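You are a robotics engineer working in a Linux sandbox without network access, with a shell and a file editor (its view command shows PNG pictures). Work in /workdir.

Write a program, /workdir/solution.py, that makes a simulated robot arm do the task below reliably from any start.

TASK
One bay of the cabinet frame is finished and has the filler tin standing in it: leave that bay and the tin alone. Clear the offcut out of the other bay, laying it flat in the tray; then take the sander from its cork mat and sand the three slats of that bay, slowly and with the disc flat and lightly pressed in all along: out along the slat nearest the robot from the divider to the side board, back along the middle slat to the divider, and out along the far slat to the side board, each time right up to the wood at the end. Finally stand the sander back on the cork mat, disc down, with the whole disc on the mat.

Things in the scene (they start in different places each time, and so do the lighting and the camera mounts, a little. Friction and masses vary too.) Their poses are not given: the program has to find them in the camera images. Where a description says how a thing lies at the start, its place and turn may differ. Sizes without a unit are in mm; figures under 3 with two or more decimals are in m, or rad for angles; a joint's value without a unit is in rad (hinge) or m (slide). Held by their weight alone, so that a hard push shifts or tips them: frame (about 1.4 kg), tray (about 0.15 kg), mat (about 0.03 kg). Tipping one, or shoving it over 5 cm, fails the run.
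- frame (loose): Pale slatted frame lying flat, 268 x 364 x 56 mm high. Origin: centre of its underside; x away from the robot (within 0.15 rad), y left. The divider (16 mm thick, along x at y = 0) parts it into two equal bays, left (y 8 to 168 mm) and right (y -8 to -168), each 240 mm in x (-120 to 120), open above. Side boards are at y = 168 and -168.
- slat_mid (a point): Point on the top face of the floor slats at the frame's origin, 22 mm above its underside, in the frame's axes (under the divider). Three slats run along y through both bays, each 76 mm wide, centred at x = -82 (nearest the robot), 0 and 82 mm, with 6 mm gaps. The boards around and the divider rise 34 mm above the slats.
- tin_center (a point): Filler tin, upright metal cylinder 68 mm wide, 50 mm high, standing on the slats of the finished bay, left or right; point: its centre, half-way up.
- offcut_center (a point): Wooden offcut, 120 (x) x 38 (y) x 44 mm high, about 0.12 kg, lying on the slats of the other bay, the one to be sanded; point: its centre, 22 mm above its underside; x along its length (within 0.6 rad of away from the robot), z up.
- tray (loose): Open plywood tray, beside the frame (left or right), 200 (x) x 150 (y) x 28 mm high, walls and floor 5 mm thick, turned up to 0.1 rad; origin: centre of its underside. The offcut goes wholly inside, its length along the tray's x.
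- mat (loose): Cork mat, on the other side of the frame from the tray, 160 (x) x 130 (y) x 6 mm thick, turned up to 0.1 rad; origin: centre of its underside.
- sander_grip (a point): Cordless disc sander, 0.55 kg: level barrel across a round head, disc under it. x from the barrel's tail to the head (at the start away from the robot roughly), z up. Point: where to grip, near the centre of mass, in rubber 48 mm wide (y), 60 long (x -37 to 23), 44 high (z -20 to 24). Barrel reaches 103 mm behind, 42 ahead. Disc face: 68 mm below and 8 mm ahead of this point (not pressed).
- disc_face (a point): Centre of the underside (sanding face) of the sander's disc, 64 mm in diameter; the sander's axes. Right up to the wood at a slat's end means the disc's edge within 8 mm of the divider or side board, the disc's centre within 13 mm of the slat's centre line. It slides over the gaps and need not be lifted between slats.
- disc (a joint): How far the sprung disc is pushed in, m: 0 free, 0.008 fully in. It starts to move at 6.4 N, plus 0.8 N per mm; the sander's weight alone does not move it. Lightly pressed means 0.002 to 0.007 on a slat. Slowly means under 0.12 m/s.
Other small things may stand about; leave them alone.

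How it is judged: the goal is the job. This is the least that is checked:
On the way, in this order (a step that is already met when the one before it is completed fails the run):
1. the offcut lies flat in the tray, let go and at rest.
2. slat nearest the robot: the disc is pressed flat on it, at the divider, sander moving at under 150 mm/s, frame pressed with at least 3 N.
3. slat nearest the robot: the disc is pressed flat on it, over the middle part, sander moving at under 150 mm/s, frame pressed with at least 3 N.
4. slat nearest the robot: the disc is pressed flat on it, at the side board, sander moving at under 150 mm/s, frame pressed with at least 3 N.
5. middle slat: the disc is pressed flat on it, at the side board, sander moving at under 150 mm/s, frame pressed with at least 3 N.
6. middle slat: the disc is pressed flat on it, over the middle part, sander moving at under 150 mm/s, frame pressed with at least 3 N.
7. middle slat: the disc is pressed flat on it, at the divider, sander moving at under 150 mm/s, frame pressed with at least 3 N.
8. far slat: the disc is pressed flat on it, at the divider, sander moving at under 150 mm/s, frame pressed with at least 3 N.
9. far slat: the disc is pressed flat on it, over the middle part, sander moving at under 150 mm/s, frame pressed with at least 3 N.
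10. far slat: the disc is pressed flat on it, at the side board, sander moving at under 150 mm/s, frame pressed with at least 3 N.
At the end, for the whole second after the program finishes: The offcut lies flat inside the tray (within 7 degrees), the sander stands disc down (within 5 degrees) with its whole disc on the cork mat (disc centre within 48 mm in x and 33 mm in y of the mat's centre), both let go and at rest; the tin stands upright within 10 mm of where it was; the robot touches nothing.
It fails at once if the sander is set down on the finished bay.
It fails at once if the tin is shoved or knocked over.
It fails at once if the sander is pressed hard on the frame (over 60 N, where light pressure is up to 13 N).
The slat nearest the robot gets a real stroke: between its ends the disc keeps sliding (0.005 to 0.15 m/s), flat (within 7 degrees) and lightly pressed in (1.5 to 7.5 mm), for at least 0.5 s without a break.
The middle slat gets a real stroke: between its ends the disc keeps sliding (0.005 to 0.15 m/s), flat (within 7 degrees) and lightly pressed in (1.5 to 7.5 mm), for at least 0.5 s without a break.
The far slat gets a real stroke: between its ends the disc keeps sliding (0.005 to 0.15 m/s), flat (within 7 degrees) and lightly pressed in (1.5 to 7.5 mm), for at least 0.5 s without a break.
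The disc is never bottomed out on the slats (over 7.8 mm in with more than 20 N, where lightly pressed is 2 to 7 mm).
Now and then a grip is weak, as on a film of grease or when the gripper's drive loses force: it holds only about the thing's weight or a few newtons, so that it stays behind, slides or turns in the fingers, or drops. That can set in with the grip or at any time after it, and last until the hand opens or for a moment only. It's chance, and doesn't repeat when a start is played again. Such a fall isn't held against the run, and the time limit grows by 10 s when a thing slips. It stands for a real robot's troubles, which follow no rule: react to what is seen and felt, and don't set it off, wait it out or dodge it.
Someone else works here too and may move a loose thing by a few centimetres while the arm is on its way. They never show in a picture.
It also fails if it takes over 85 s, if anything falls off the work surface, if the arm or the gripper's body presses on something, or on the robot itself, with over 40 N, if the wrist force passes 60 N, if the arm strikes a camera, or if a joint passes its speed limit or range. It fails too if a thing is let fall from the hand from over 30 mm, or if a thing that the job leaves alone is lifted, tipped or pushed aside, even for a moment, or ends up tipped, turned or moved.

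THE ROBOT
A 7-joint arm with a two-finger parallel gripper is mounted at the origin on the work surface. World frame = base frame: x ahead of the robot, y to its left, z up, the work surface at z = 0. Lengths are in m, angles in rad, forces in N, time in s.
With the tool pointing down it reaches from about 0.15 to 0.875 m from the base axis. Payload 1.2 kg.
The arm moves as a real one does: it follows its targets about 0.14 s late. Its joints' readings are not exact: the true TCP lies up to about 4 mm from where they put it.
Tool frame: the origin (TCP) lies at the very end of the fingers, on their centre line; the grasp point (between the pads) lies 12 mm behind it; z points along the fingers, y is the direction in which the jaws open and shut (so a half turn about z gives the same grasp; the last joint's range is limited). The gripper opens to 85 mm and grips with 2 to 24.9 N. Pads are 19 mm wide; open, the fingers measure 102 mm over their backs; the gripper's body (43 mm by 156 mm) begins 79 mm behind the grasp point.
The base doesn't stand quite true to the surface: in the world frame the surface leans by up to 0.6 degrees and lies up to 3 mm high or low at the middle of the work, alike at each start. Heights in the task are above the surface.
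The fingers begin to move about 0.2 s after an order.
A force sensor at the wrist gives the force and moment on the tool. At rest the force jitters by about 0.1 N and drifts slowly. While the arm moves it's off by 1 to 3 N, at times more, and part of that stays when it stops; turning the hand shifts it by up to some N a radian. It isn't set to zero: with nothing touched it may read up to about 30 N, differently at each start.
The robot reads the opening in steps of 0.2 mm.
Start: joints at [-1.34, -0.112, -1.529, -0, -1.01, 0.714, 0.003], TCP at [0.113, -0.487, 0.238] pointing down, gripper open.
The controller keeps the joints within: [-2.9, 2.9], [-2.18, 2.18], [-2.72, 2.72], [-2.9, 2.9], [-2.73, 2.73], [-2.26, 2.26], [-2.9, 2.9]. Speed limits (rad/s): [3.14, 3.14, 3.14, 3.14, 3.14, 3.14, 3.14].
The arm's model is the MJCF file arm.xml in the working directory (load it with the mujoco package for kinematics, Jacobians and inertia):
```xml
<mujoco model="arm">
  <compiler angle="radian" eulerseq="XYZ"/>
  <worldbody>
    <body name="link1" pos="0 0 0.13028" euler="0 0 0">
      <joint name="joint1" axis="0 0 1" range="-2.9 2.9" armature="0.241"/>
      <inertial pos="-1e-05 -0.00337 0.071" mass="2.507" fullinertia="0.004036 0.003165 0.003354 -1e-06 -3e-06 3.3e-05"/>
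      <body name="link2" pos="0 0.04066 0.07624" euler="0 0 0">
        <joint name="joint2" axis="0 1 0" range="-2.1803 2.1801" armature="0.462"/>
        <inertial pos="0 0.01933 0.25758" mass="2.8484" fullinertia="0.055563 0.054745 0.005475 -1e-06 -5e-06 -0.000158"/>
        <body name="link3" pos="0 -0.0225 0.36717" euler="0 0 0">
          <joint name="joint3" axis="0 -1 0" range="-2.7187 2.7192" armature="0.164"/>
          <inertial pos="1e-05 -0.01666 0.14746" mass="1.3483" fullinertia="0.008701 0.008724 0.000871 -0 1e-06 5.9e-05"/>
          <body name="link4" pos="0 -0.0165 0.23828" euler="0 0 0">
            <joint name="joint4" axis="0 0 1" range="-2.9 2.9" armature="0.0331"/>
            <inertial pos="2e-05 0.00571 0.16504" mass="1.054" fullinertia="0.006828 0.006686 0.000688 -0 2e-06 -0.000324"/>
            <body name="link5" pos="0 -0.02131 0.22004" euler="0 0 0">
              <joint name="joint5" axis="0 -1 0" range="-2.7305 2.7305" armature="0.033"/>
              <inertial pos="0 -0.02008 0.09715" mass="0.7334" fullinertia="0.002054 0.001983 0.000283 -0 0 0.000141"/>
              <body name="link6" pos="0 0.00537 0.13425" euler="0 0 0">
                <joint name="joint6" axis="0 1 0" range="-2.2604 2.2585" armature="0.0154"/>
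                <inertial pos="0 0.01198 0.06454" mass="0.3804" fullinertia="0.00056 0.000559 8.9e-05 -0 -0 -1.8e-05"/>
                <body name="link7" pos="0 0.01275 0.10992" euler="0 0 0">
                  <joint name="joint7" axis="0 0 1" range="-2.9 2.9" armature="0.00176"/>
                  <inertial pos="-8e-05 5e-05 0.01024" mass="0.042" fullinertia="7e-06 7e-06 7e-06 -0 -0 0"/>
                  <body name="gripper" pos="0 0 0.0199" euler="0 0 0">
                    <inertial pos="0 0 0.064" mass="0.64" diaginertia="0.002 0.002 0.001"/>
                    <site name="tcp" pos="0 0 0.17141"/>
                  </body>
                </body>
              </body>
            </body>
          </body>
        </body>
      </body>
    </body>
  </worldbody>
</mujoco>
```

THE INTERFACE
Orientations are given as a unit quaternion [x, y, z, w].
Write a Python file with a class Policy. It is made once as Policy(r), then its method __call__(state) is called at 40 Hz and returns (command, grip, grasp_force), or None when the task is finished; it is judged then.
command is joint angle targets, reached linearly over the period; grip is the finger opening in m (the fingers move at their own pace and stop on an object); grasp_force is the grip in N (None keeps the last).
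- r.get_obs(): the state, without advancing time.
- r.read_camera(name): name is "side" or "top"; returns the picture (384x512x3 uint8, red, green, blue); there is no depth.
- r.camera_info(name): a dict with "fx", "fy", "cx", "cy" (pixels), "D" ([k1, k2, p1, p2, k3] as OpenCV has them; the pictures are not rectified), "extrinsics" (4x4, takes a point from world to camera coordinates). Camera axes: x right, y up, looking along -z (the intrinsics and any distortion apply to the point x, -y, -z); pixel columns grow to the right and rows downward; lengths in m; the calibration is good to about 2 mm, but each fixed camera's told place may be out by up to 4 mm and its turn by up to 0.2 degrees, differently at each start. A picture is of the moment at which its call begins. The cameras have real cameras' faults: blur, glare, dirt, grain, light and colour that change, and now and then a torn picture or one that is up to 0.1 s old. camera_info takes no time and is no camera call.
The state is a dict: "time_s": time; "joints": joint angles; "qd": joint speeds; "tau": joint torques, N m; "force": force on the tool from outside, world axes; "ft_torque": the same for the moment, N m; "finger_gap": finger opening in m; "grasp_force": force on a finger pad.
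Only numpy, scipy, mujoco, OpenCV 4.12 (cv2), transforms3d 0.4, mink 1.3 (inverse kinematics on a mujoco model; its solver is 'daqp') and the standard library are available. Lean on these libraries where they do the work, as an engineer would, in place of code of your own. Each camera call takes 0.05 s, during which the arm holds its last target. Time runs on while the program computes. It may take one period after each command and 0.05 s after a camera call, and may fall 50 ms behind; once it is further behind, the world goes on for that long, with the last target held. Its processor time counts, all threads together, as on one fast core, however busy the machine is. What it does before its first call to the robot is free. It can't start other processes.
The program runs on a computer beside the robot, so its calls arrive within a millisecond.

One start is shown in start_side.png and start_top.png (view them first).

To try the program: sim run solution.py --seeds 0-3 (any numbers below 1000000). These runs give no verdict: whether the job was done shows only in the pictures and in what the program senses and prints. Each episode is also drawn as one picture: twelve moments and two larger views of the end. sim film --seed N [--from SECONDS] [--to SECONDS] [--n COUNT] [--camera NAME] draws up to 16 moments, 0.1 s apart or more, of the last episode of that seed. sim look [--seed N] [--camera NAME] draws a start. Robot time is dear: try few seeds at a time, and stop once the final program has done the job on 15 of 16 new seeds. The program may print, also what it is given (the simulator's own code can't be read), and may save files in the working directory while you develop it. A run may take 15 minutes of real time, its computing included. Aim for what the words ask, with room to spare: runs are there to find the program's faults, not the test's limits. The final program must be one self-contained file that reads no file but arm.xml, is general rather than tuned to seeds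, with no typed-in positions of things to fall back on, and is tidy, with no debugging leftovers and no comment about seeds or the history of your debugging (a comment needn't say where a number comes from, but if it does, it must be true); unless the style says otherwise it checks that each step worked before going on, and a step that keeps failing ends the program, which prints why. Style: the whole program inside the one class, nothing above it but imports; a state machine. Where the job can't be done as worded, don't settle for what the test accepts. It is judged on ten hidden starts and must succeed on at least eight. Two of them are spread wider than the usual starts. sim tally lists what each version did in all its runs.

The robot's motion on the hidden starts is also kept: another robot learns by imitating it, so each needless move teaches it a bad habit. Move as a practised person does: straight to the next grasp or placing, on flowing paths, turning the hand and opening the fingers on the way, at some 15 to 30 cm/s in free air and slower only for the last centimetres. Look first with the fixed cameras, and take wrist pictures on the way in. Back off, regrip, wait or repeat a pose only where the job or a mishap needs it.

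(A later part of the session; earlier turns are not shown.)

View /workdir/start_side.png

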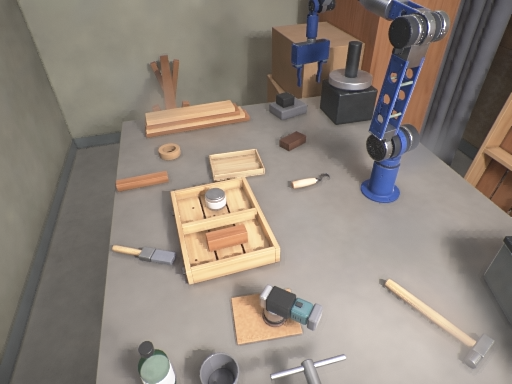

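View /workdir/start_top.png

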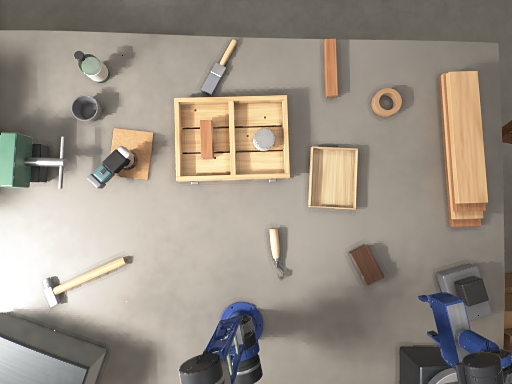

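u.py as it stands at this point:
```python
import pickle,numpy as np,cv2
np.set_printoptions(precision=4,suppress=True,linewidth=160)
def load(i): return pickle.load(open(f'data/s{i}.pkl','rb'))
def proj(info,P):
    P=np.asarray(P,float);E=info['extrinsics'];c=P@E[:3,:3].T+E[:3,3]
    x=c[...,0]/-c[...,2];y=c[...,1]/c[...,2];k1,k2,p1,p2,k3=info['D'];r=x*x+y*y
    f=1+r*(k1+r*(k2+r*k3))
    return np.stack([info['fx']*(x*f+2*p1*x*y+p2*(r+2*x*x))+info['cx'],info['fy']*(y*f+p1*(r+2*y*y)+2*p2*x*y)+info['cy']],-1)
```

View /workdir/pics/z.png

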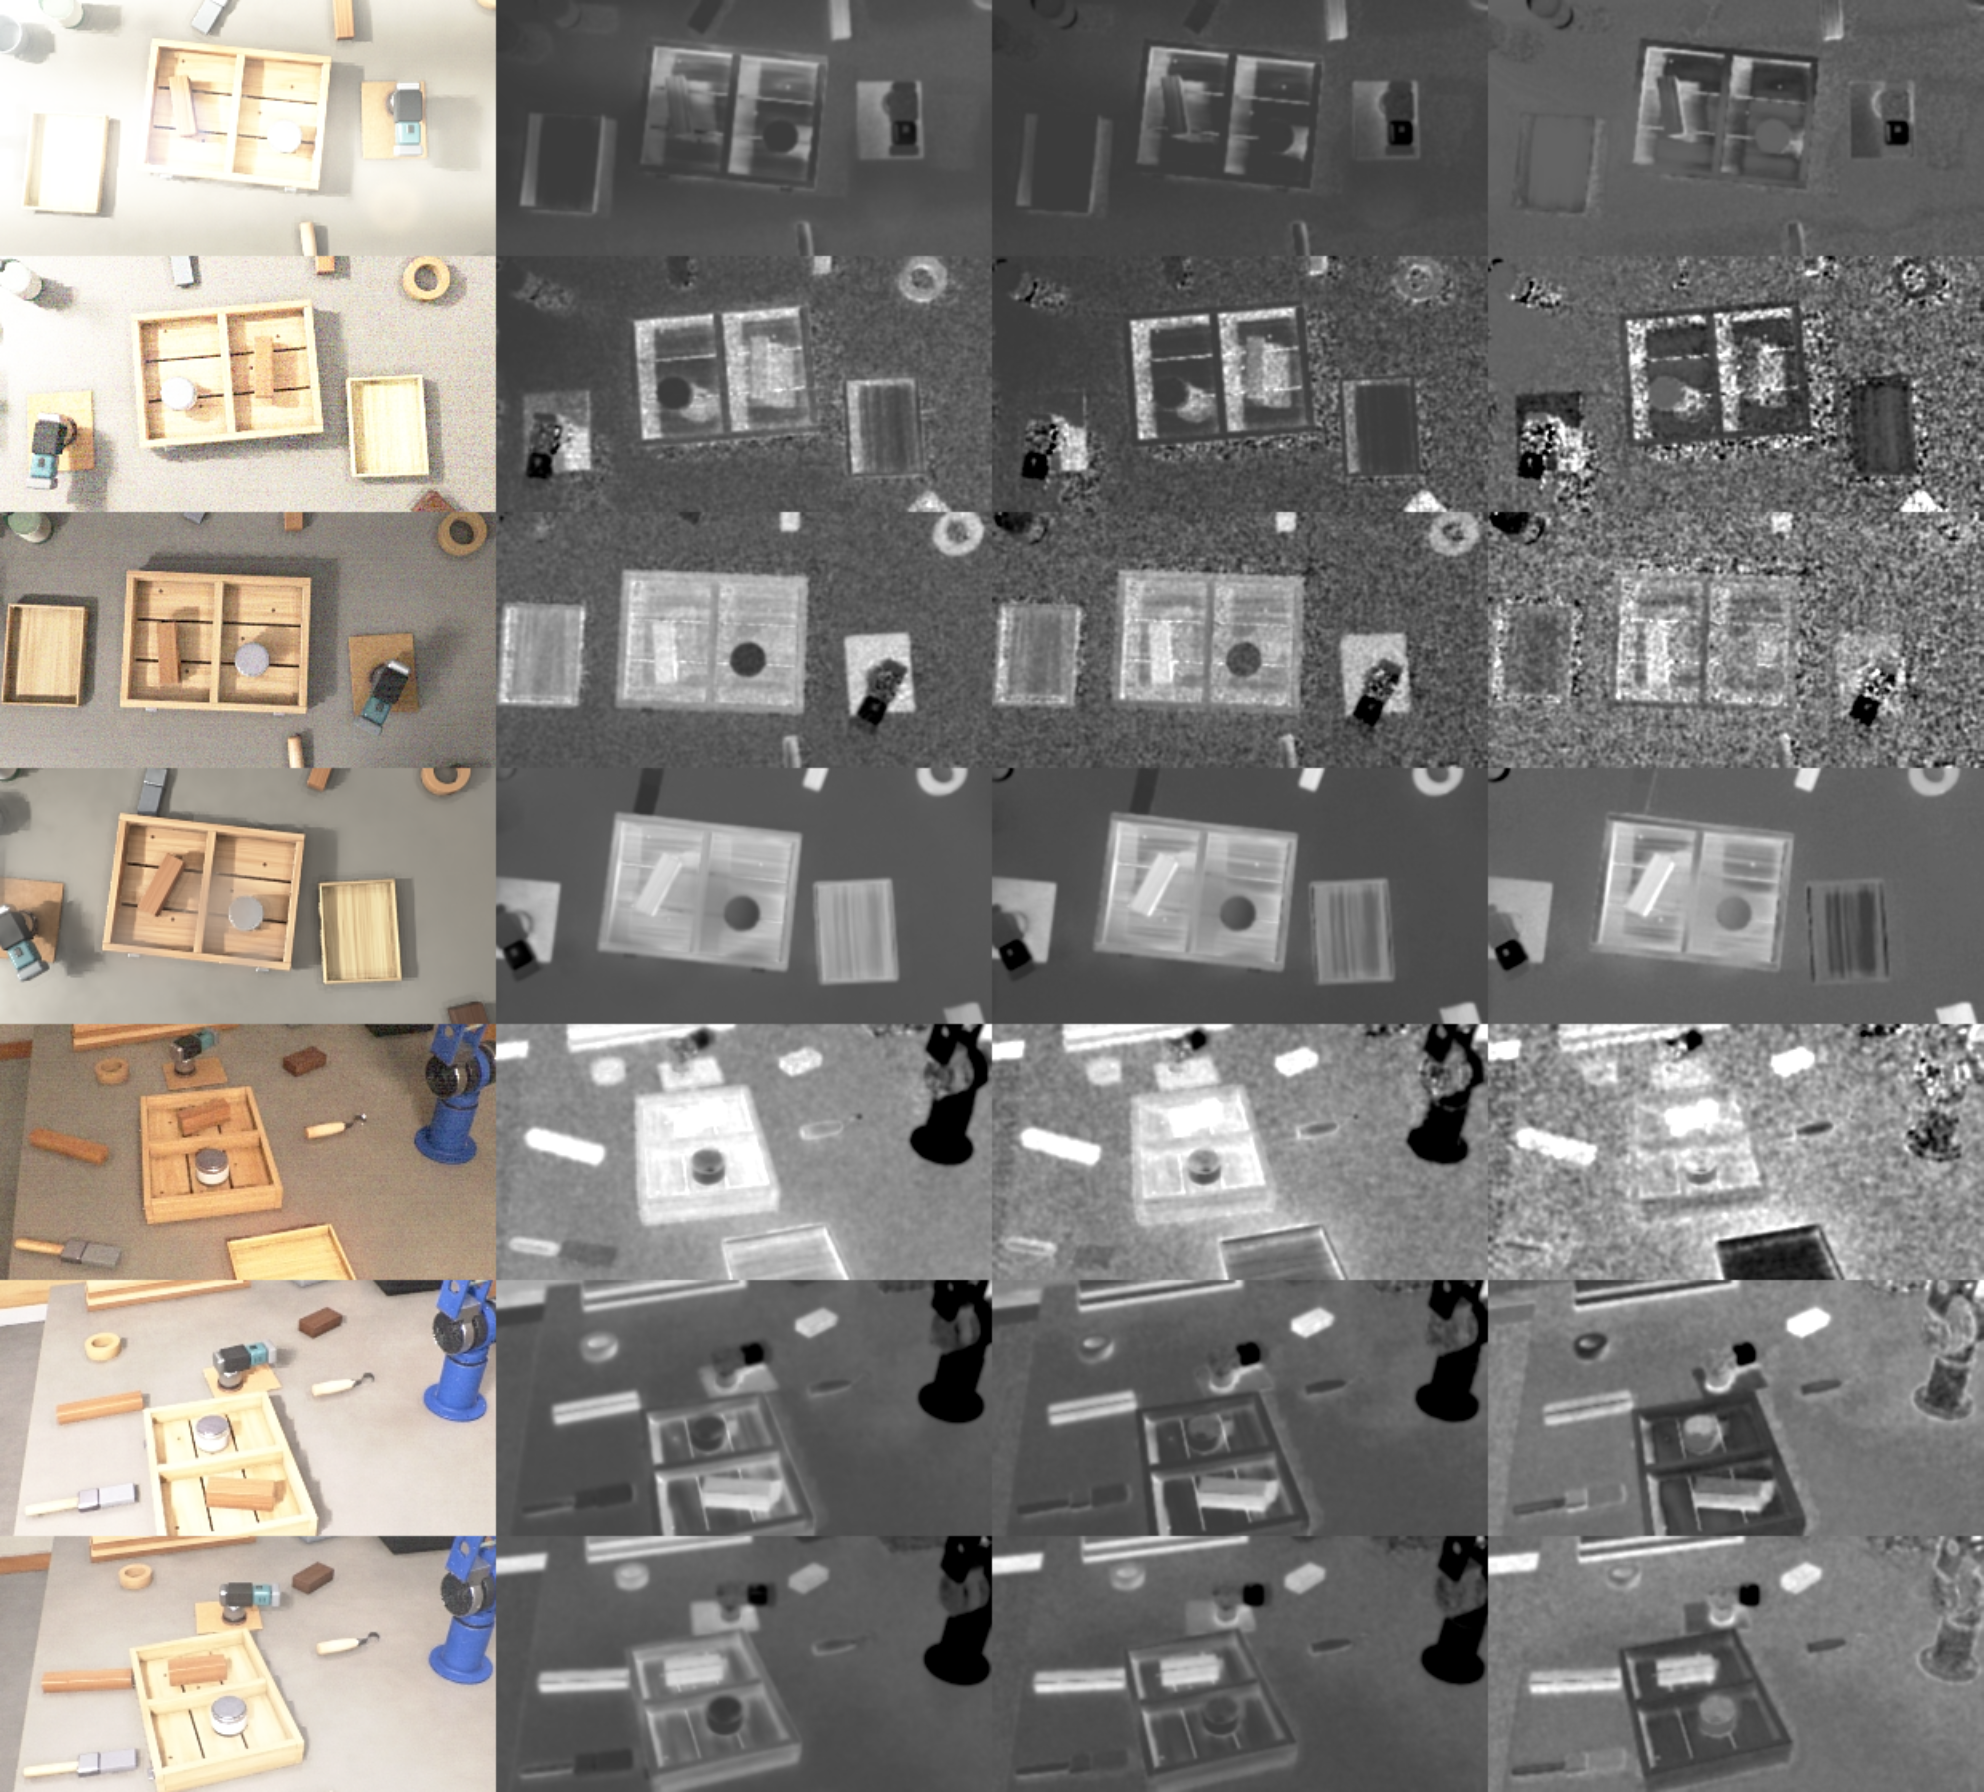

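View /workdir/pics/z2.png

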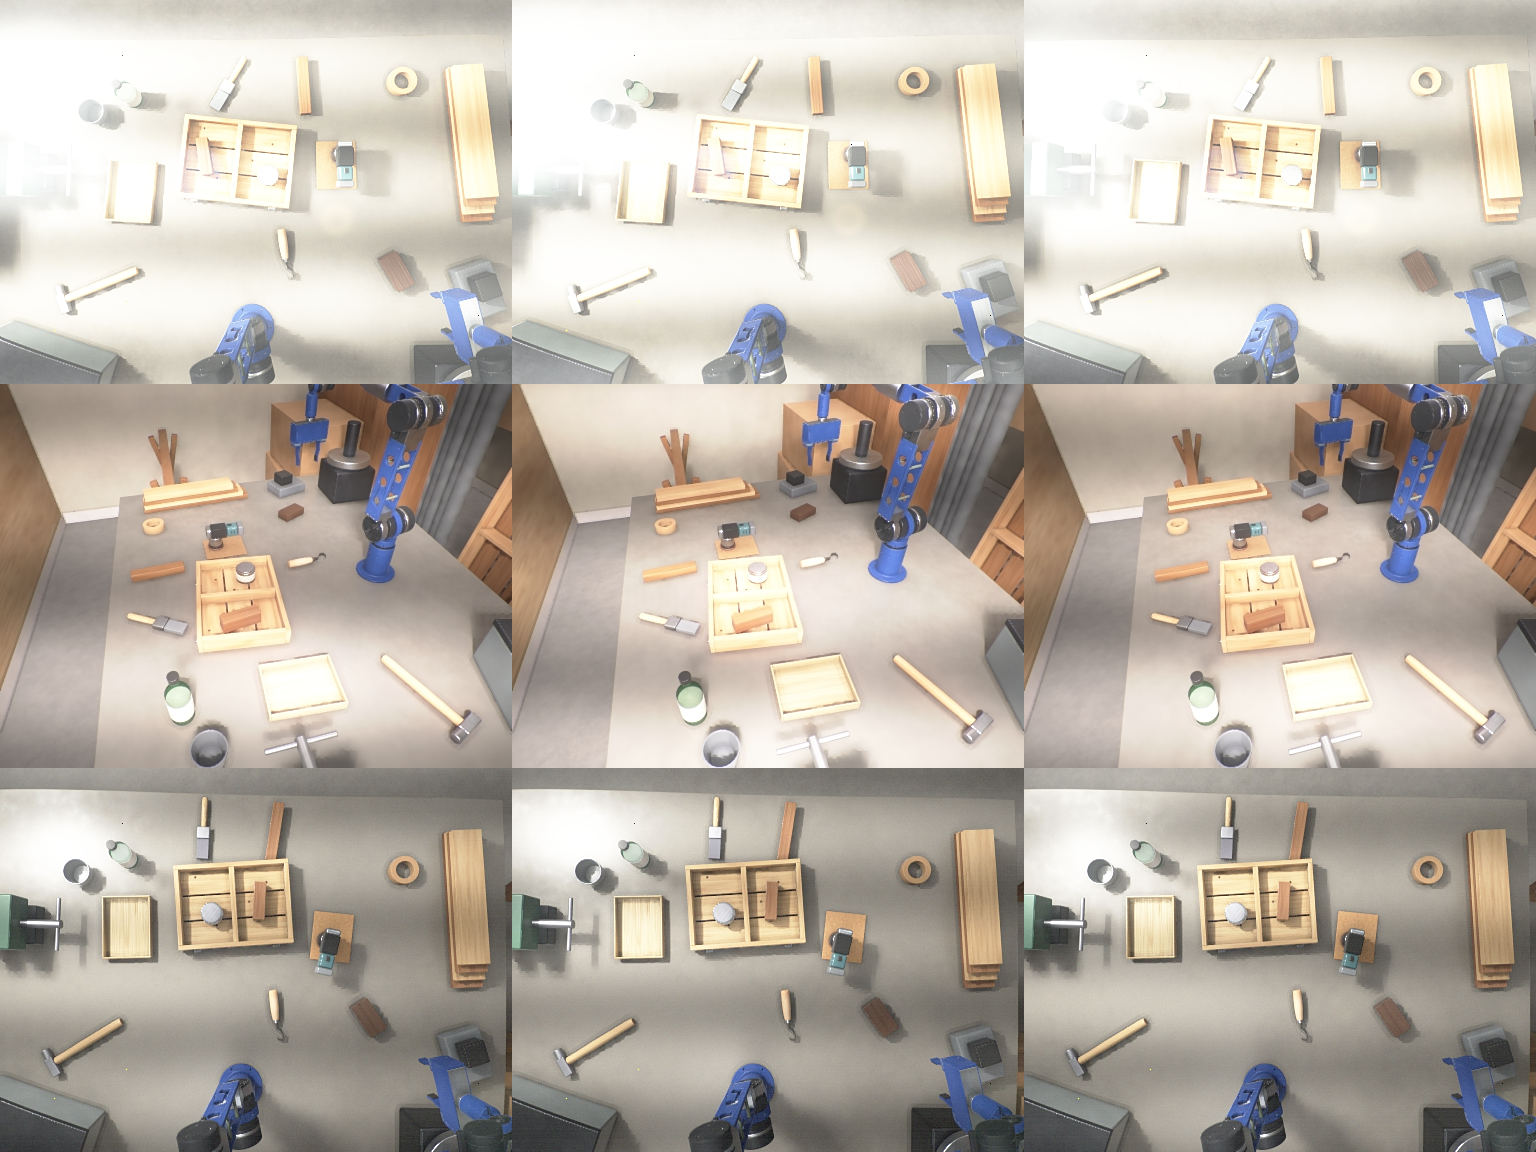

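```bash
cd /workdir; cat > vis_part.py <<'E'
    # ------------------------------------------------------------------ vision
    # A pose is [x, y, z, yaw] of a thing's underside. Things are found by laying
    # their known outlines over the pictures and scoring the contrast across them.

    @staticmethod
    def turn(yaw):
        c, s = np.cos(yaw), np.sin(yaw)
        return np.array([[c, -s, 0], [s, c, 0], [0, 0, 1]])

    def to_world(self, pose, points):
        return np.asarray(points) @ self.turn(pose[3]).T + pose[:3]

    def to_local(self, pose, points):
        return (np.asarray(points) - pose[:3]) @ self.turn(pose[3])

    def build_shapes(self):
        """Convex parts and extra edges, with the contrast expected across each
        (inside minus outside, in brightness, warmth and redness)."""
        def box(x, y, z):
            return np.array(list(itertools.product(x, y, z))) / 1000

        def drum(x, radius, heights):
            angles = np.linspace(0, 2 * np.pi, 14, endpoint=False)
            return np.array([(x + radius * np.cos(a), radius * np.sin(a), z)
                             for a in angles for z in heights]) / 1000

        def opening(x, y, z, contrast):
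            ring = np.array([(x[0], y[0], z), (x[0], y[1], z), (x[1], y[1], z), (x[1], y[0], z)]) / 1000
            return [(a, b, contrast, False) for a, b in zip(ring, np.roll(ring, -1, 0))]

        self.parts = {
            "frame": [(box((-134, 134), (-182, 182), (0, 56)), (0.5, 0.5, 0))],
            "tray": [(box((-100, 100), (-75, 75), (0, 28)), (0.4, 0.6, 0))],
            "mat": [(box((-80, 80), (-65, 65), (0, 6)), (0.2, 0.8, 0))],
            "tin": [(drum(0, 34, (0, 50)), (0, -1, 0))],
            "offcut": [(box((-60, 60), (-19, 19), (0, 44)), (-0.4, 0, 0.6))],
            "sander": [(box((-37, 23), (-24, 24), (48, 92)), (-1, 0, 0)),
                       (box((-84, -38), (-21, 21), (49, 89)), (0, -0.3, -0.7)),
                       (drum(8, 32, (0, 7)), (-0.7, 0, 0))],
        }
        self.edges = {name: [] for name in self.parts}
        self.edges["tray"] += opening((-95, 95), (-70, 70), 28, (0.4, 0, 0))
        for y in ((8, 168), (-168, -8)):
            self.edges["frame"] += opening((-120, 120), y, 56, (0.6, 0, 0))
            for x in (-41, 41):
                a, b = box((x,), y, (22,))
                self.edges["frame"] += [(a, b, (-0.7, 0, 0), True), (b, a, (-0.7, 0, 0), True)]
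        self.solids = {name: [(v.min(0), v.max(0)) for v, _ in parts] for name, parts in self.parts.items()}
        boards = [box((-134, 134), y, (0, 56)) for y in ((-182, -168), (-8, 8), (168, 182))]
        boards += [box(x, (-182, 182), (0, 56)) for x in ((-134, -120), (120, 134))]
        self.solids["frame"] = [(b[0], b[-1]) for b in boards]
        self.solids["tray"] = self.solids["mat"] = self.solids["tin"] = []
        self.solids["sander"][2] = tuple(box((25, 42), (-20, 20), (48, 86))[[0, -1]])

    def build_camera(self, name):
        info = self.r.camera_info(name)
        matrix = np.array([[info["fx"], 0, info["cx"]], [0, info["fy"], info["cy"]], [0, 0, 1]])
        extrinsics = np.asarray(info["extrinsics"])
        return {"P": matrix @ np.diag([1, -1, -1]) @ extrinsics[:3],
                "eye": np.linalg.inv(extrinsics)[:3, 3],
                "maps": cv2.initUndistortRectifyMap(matrix, np.asarray(info["D"]), None, matrix,
                                                    (512, 384), cv2.CV_16SC2)}

    def project(self, cam, points):
        p = self.cams[cam]["P"]
        h = points @ p[:, :3].T + p[:, 3]
        return h[..., :2] / h[..., 2:]

    def photograph(self, cam, count=1):
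        """Keep a rectified picture as brightness, warmth, redness and 'not hidden by the arm'."""
        camera = self.cams[cam]
        raw = sum(self.r.read_camera(cam).astype(np.float32) for _ in range(count)) / count
        logs = cv2.log(cv2.GaussianBlur(raw, (3, 3), 0.5) + 25)
        mix = np.float32([[2.5, 4, 2.5, 0], [14, 0, -14, 0], [30, -30, 0, 0], [0, 0, 0, 1]])
        view = cv2.remap(cv2.transform(logs, mix), *camera["maps"], cv2.INTER_LINEAR)
        clear = (view[..., 3] > 0.99).astype(np.uint8)
        for corners in self.arm_hulls():
            cv2.fillConvexPoly(clear, cv2.convexHull(self.project(cam, corners).astype(np.int32)), 0)
        view[..., 3] = clear
        camera["view"] = view

    def hidden(self, cam, points, name, pose):
        """Which of the world points the named thing hides from the camera."""
        if not self.solids[name]:
            return np.zeros(len(points), bool)
        low, high = np.array(self.solids[name]).transpose(1, 0, 2)[:, :, None]
        start = self.to_local(pose, points)
        ray = self.to_local(pose, self.cams[cam]["eye"]) - start + 1e-9
        t0, t1 = (low + 0.001 - start) / ray, (high - 0.001 - start) / ray
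        return (np.minimum(t0, t1).max(2).clip(0) < np.maximum(t0, t1).min(2)).any(0)

    def outline(self, cam, name, pose, spacing):
        """Visible outline samples: local points, outward picture normals, contrasts, is-a-gap flags."""
        edges = list(self.edges[name])
        for corners, contrast in self.parts[name]:
            pixels = self.project(cam, self.to_world(pose, corners)).astype(np.float32)
            ring = corners[cv2.convexHull(pixels, clockwise=True, returnPoints=False)[:, 0]]
            edges += [(a, b, contrast, False) for a, b in zip(ring, np.roll(ring, -1, 0))]
        a, b, contrast, gap = (np.array(column) for column in zip(*edges))
        along = self.project(cam, self.to_world(pose, b)) - self.project(cam, self.to_world(pose, a))
        length = np.linalg.norm(along, axis=1) + 1e-9
        ends = np.cumsum(length)
        marks = np.arange(spacing / 2, ends[-1], spacing)
        i = np.searchsorted(ends, marks)
        points = b[i] + (a[i] - b[i]) * ((ends[i] - marks) / length[i])[:, None]
        world = self.to_world(pose, points)
        hidden = self.hidden(cam, world, name, pose)
        for other in self.poses.keys() - {name, self.held}:
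            hidden |= self.hidden(cam, world, other, self.poses[other])
        normals = along[:, ::-1] * (-1, 1) / length[:, None]
        i = i[~hidden]
        return points[~hidden], normals[i], contrast[i], gap[i], len(marks)

    def contrast(self, cam, outline, poses, reach, any_edge=0.0):
        """For each pose, how well the picture bears the outline out, and the share of it in view."""
        points, normals, expected, gap, total = outline
        if not len(points):
            return np.zeros((2, len(poses)))
        p, view = self.cams[cam]["P"], self.cams[cam]["view"]
        x, y, z = points.T
        weights = np.column_stack([np.cos(poses[:, 3]), np.sin(poses[:, 3]), poses[:, :3], np.ones(len(poses))])
        u, v, w = (weights.astype(np.float32) @ np.float32(np.broadcast_arrays(
            a * x + b * y, b * x - a * y, a, b, c, c * z + d)) for a, b, c, d in p)
        u, v = u / w, v / w
        du, dv = np.float32(normals.T * reach)
        inner, outer = np.float32(~gap), np.float32(np.where(gap, 2.2 / reach, 1))
        inside = cv2.remap(view, u - du * inner, v - dv * inner, cv2.INTER_LINEAR)
        outside = cv2.remap(view, u + du * outer, v + dv * outer, cv2.INTER_LINEAR)
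        seen = inside[..., 3] + outside[..., 3] > 1.99
        step = (inside - outside) * seen[..., None]
        flat = (step / (1 + np.abs(step))).reshape(len(poses), -1)
        score = flat @ np.pad(expected, ((0, 0), (0, 1))).ravel().astype(np.float32)
        if any_edge:
            size = np.sqrt(np.einsum("ijk,ijk->ij", step, step))
            score += any_edge * (size / (2 + size)).sum(1)
        return np.array([score, seen.sum(1)]) / total

    def rate(self, outlines, poses, reach, any_edge=0.0):
        score, seen = sum(self.contrast(cam, o, poses, reach, any_edge) for cam, o in outlines.items())
        return score / (seen + 0.15)

    @staticmethod
    def grid(xs, ys, yaws):
        return np.stack(np.meshgrid(xs, ys, [0.0], yaws, indexing="ij"), -1).reshape(-1, 4)

    def refine(self, name, pose, cams, steps=(0.003, 0.0015, 0.0006)):
        """Climb to the best pose nearby; returns it with its score."""
        size = self.SIZE[name]
        outlines = {cam: self.outline(cam, name, pose, 1 + 20 * size) for cam in cams}
        ticks = np.arange(-2, 3)
        around = self.grid(ticks, ticks, ticks / size)
        for step in steps:
            poses = pose + step * around
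            pose = poses[self.rate(outlines, poses, 0.9 + 200 * step, 0.6).argmax()]
        return pose, self.rate(outlines, pose[None], 1.6)[0]

    def search(self, name, centre, span, cams, step=0.006, tries=3):
        """Best pose within span (x, y, yaw) of centre, in centre's axes; returns it with its score."""
        size = self.SIZE[name]
        xs, ys, yaws = (np.linspace(-s, s, 2 * int(np.ceil(s / d)) + 1)
                        for s, d in zip(span, (step, step, 1.3 * step / size)))
        poses, scores = [], []
        for group in np.array_split(yaws, int(span[2] / 0.2) + 1):
            batch = self.grid(xs, ys, group + centre[3])
            batch[:, :3] = self.to_world(centre, batch[:, :3])
            middle = centre + (0, 0, 0, group.mean())
            outlines = {cam: self.outline(cam, name, middle, 75 * size) for cam in cams}
            for chunk in np.array_split(batch, len(batch) // 1500 + 1):
                poses.append(chunk)
                scores.append(self.rate(outlines, chunk, 0.8 + 170 * step))
        poses, scores = np.vstack(poses), np.concatenate(scores)
        found = []
        for _ in range(tries):
            best = poses[scores.argmax()]
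            found.append(self.refine(name, best, cams, (0.003,)))
            scores[np.linalg.norm((poses - best) * (1, 1, 0, size), axis=1) < 2.2 * step] = -1
        return self.refine(name, max(found, key=lambda f: f[1])[0], cams, (0.0015, 0.0006))

    def align_cameras(self, frame):
        """Shift the cameras so that they agree about the frame; returns the agreed pose."""
        fits = {cam: self.refine("frame", frame, [cam])[0] for cam in self.cams}
        agreed = fits["top"] + (fits["side"] - fits["top"]) * (0.45, 0.25, 0, 0.3)
        for cam, fit in fits.items():
            p = self.cams[cam]["P"]
            p[:, 3] += p[:, :3] @ (fit - agreed)[:3]
        return agreed

    def find_everything(self):
        """Locate all the things from fresh pictures; returns the names of those not found."""
        self.cams = {cam: self.build_camera(cam) for cam in ("top", "side")}
        cams, self.poses, self.scores = list(self.cams), {}, {}
        for cam in cams:
            self.photograph(cam, 3)

        def keep(name, found):
            self.poses[name], self.scores[name] = found

        frame, score = self.search("frame", np.array([0.53, 0, 0, 0]), (0.2, 0.26, 0.24), cams, 0.012)
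        frame = self.align_cameras(frame)
        keep("frame", (frame, score))

        bays = {s: np.append(self.to_world(frame, (0, 0.088 * s, self.SLAT_TOP)), frame[3]) for s in (1, -1)}
        tins = {s: self.search("tin", bay, (0.09, 0.05, 0), cams, tries=1) for s, bay in bays.items()}
        self.bay = -max(tins, key=lambda s: tins[s][1])
        keep("tin", tins[-self.bay])
        keep("offcut", self.search("offcut", bays[self.bay], (0.07, 0.06, 0.9), cams, tries=5))

        sides = {s: np.array([frame[0] - 0.03, frame[1] + 0.36 * s, 0, 0]) for s in (1, -1)}
        sanders = {s: self.search("sander", side + (0, 0, self.MAT_TOP, 0), (0.2, 0.13, 0.95), cams, 0.011, 2)
                   for s, side in sides.items()}
        side = max(sanders, key=lambda s: sanders[s][1])
        keep("sander", sanders[side])
        keep("mat", self.search("mat", self.poses["sander"] * (1, 1, 0, 0), (0.07, 0.06, 0.18), cams))
        keep("tray", self.search("tray", sides[-side], (0.2, 0.12, 0.18), cams, 0.009))
        return [name for name, score in self.scores.items() if score < self.MIN_SCORE]
E
cat > vt.py <<'E'
import os
os.environ['OPENBLAS_NUM_THREADS']='1'
from u import *
import itertools,time,sys
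cv2.setNumThreads(1)
exec('class V:\n    SIZE={"frame":.2,"tray":.11,"mat":.09,"tin":.04,"offcut":.055,"sander":.06};SLAT_TOP=.022;MAT_TOP=.006;MIN_SCORE=.15;held=None\n    def arm_hulls(s): return []\n'+open('vis_part.py').read())
class R:
    def __init__(s,d): s.d=d;s.i=0
    def camera_info(s,c): return s.d['info'][c]
    def read_camera(s,c): s.i+=1;return s.d[c][s.i%3]
tiles=[]
for s in range(16):
    d=load(s);v=V();v.r=R(d);v.build_shapes();t=time.process_time();v.find_everything();t=time.process_time()-t
    print(s,round(t,2),{k:round(x,2) for k,x in zip(v.scores,map(float,v.scores.values()))},v.poses['frame'],'shift',(np.linalg.solve(v.cams['side']['P'][:,:3],v.cams['side']['P'][:,3]-v.build_camera('side')['P'][:,3])*1e3/[.55,.75,1]).round(1))
    print('    ',*[(n,*[str(((v.refine(n,v.poses[n],[c])[0]-v.poses[n])*1e3)[[0,1,3]].round(0)) for c in v.cams]) for n in('offcut','sander','tray','mat')])
    row=[]
    for c in v.cams:
        im=cv2.remap(d[c][0],*v.cams[c]['maps'],cv2.INTER_LINEAR);k=3
        im=cv2.resize(im,None,fx=k,fy=k,interpolation=cv2.INTER_CUBIC)
        for n,p in v.poses.items():
            o=v.outline(c,n,p,2.5)
            for q in v.project(c,v.to_world(p,o[0])): cv2.circle(im,tuple(((q+.5)*k-.5).round().astype(int)),1,(255,0,0) if n in('frame','mat','tray') else (0,0,255) if n!='sander' else (0,255,0),-1)
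        u,w=v.project(c,v.poses['frame'][:3]).astype(int)
        row.append(im[(w-80)*k:(w+90)*k,(u-165)*k:(u+165)*k] if c=='top' else np.rot90(im[110*k:380*k,(u-75)*k:(u+95)*k]))
    tiles.append(np.hstack(row))
for j in range(4): cv2.imwrite(f'pics/v{j}.png',np.vstack(tiles[4*j:4*j+4])[...,::-1])
E
python vt.py
```

View /workdir/pics/v2.png

```text
0 0.39 {'frame': 0.4, 'tin': 0.69, 'offcut': 0.5, 'sander': 0.55, 'mat': 0.55, 'tray': 0.27} [ 0.5011  0.0811  0.     -0.1176] shift [-4.5 -0.6 -0. ]
     ('offcut', '[ 1.  0. 11.]', '[ -1.  -2. -22.]') ('sander', '[  1.   1. -15.]', '[-1. -1.  0.]') ('tray', '[0. 0. 0.]', '[-2. -7. -5.]') ('mat', '[ 1.  2. -7.]', '[-1. -2.  0.]')
1 0.35 {'frame': 0.33, 'tin': 0.62, 'offcut': 0.64, 'sander': 0.61, 'mat': 0.55, 'tray': 0.27} [ 0.6151 -0.0568  0.      0.1095] shift [ 2.7 -9.  -0. ]
     ('offcut', '[ -1.  -1. -16.]', '[ 3.  2. 11.]') ('sander', '[ -1.  -1. -10.]', '[  0.   1. -15.]') ('tray', '[1. 0. 0.]', '[-1. -5. 14.]') ('mat', '[ 0.  0. -3.]', '[1. 0. 0.]')
2 0.38 {'frame': 0.45, 'tin': 0.75, 'offcut': 0.54, 'sander': 0.63, 'mat': 0.57, 'tray': 0.28} [ 0.5462  0.0866  0.     -0.0966] shift [ 1.8  3.6 -0. ]
     ('offcut', '[ -1.   0. -11.]', '[ 2.  0. 22.]') ('sander', '[ 1.  2. 10.]', '[ 0. -1.  0.]') ('tray', '[-1.  1.  0.]', '[ 0. -7.  3.]') ('mat', '[  1.   2. -10.]', '[ 0. -1.  0.]')
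3 0.36 {'frame': 0.44, 'tin': 0.73, 'offcut': 0.62, 'sander': 0.64, 'mat': 0.61, 'tray': 0.29} [ 0.5301 -0.0993  0.      0.0173] shift [-1.8 -0.9  0. ]
     ('offcut', '[-1.  0. 11.]', '[  0.   1. -38.]') ('sander', '[-1.  0.  0.]', '[  0.  -1. -10.]') ('tray', '[1. 0. 5.]', '[-2.  2.  3.]') ('mat', '[0. 0. 0.]', '[1. 0. 0.]')
4 0.37 {'frame': 0.42, 'tin': 0.74, 'offcut': 0.49, 'sander': 0.64, 'mat': 0.59, 'tray': 0.2} [ 0.5437 -0.0894  0.     -0.0793] shift [ 5.7  2.1 -0. ]
     ('offcut', '[-1.  0. 16.]', '[  1.   9. 147.]') ('sander', '[0. 0. 0.]', '[ 0. -1. 45.]') ('tray', '[1. 0. 0.]', '[-4.  2.  0.]') ('mat', '[0. 2. 0.]', '[ 1. -3.  0.]')
5 0.34 {'frame': 0.37, 'tin': 0.64, 'offcut': 0.46, 'sander': 0.59, 'mat': 0.56, 'tray': 0.22} [0.5586 0.1087 0.     0.0024] shift [ 1.2 -1.5 -0. ]
     ('offcut', '[ 1. -2. 65.]', '[-6.  2.  0.]') ('sander', '[1. 1. 0.]', '[ 1.  0. 85.]') ('tray', '[-1. -2.  0.]', '[ 0.  1. -5.]') ('mat', '[1. 0. 7.]', '[ 0. -2. 10.]')
6 0.37 {'frame': 0.4, 'tin': 0.61, 'offcut': 0.48, 'sander': 0.57, 'mat': 0.6, 'tray': 0.28} [ 0.4934  0.0578  0.     -0.0279] shift [ 3.   0.9 -0. ]
     ('offcut', '[-2. -1. 16.]', '[ 5.  2. 22.]') ('sander', '[  -2.   -3. -100.]', '[-3. -4.  0.]') ('tray', '[-2. -2.  0.]', '[0. 2. 0.]') ('mat', '[ 1.  1. 10.]', '[-4. -2.  0.]')
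7 0.35 {'frame': 0.38, 'tin': 0.7, 'offcut': 0.53, 'sander': 0.6, 'mat': 0.52, 'tray': 0.27} [ 0.4629  0.0297  0.     -0.0627] shift [3.  0.9 0. ]
     ('offcut', '[ 0. -1.  0.]', '[ -1.  -0. -33.]') ('sander', '[  1.  -1. -20.]', '[-2. -0. 10.]') ('tray', '[1. 1. 5.]', '[-2. -3. -8.]') ('mat', '[1. 0. 0.]', '[-1.  0. -7.]')
8 0.31 {'frame': 0.41, 'tin': 0.72, 'offcut': 0.46, 'sander': 0.62, 'mat': 0.62, 'tray': 0.26} [ 0.533  -0.0313  0.      0.0675] shift [-3.3 -6.6 -0. ]
     ('offcut', '[ -0.  -0. -11.]', '[ 0.  4. 93.]') ('sander', '[ 0.  2. 15.]', '[ 0. -5. 55.]') ('tray', '[ 0. -1.  0.]', '[1. 3. 8.]') ('mat', '[1. 1. 0.]', '[-1. -5.  0.]')
9 0.3 {'frame': 0.34, 'tin': 0.65, 'offcut': 0.35, 'sander': 0.57, 'mat': 0.53, 'tray': 0.18} [0.5219 0.0473 0.     0.0608] shift [-1.8  3.9 -0. ]
     ('offcut', '[ 1. -2. 49.]', '[0. 7. 5.]') ('sander', '[1. 2. 0.]', '[-1. -2. 10.]') ('tray', '[-2.  5.  0.]', '[1. 2. 5.]') ('mat', '[  1.   2. -27.]', '[-1. -2. 10.]')
10 0.31 {'frame': 0.43, 'tin': 0.72, 'offcut': 0.51, 'sander': 0.62, 'mat': 0.66, 'tray': 0.29} [ 0.5116 -0.1126  0.     -0.0187] shift [ 0.  3. -0.]
     ('offcut', '[-0. -1. 11.]', '[  2.   8. -65.]') ('sander', '[-1.  1. 20.]', '[-1. -2.  0.]') ('tray', '[ 1. -1.  0.]', '[-1.  2.  8.]') ('mat', '[ 0.  0. -7.]', '[-1. -2. 17.]')
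11 0.31 {'frame': 0.19, 'tin': 0.53, 'offcut': 0.41, 'sander': 0.56, 'mat': 0.49, 'tray': 0.11} [ 0.5256  0.0449  0.     -0.114 ] shift [ 7.5 -3.6  0. ]
     ('offcut', '[ 0. -1. 11.]', '[  0.   2. -11.]') ('sander', '[ 1.  1. -5.]', '[-1. -2. 30.]') ('tray', '[-2. -2. -5.]', '[1. 2. 5.]') ('mat', '[-1.  0.  0.]', '[ 1. -4. 17.]')
12 0.33 {'frame': 0.45, 'tin': 0.73, 'offcut': 0.49, 'sander': 0.63, 'mat': 0.65, 'tray': 0.32} [ 0.4966  0.1196  0.     -0.0788] shift [ 0.9 -3.9 -0. ]
     ('offcut', '[ 0.  0. 11.]', '[  0.   1. -16.]') ('sander', '[  2.  -2. -10.]', '[-2.  1. 10.]') ('tray', '[ -2.   4. -14.]', '[ 1. -2.  3.]') ('mat', '[  1.   0. -10.]', '[-1.  0. 10.]')
13 0.34 {'frame': 0.45, 'tin': 0.74, 'offcut': 0.5, 'sander': 0.63, 'mat': 0.66, 'tray': 0.25} [ 0.4746  0.0185  0.     -0.058 ] shift [-5.1 -5.1  0. ]
     ('offcut', '[-1.  0.  0.]', '[ 0.  0. 44.]') ('sander', '[  0.  -1. -10.]', '[-1.  1. 25.]') ('tray', '[ 1. -1.  0.]', '[-1. -8.  5.]') ('mat', '[ 1.  0. -7.]', '[-1.  0.  0.]')
14 0.29 {'frame': 0.35, 'tin': 0.66, 'offcut': 0.53, 'sander': 0.61, 'mat': 0.64, 'tray': 0.24} [0.5773 0.0368 0.     0.0876] shift [ 3.9 -6.6 -0. ]
     ('offcut', '[ 0. -1. 11.]', '[ 1.  2. 38.]') ('sander', '[0. 1. 0.]', '[ 0. -1.  5.]') ('tray', '[-1. -1. -5.]', '[ 0.  1. -5.]') ('mat', '[0. 0. 0.]', '[-1.  0. 13.]')
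15 0.33 {'frame': 0.46, 'tin': 0.72, 'offcut': 0.56, 'sander': 0.6, 'mat': 0.58, 'tray': 0.35} [ 0.4491  0.0834  0.     -0.1095] shift [-1.5 -2.1  0. ]
     ('offcut', '[  1.  -2. -16.]', '[ 0.  2. 16.]') ('sander', '[ 1.  1. 10.]', '[ 0.  0. 25.]') ('tray', '[0. 0. 0.]', '[ 0.  0. -5.]') ('mat', '[ 1.  1. -7.]', '[-2. -3.  0.]')
```

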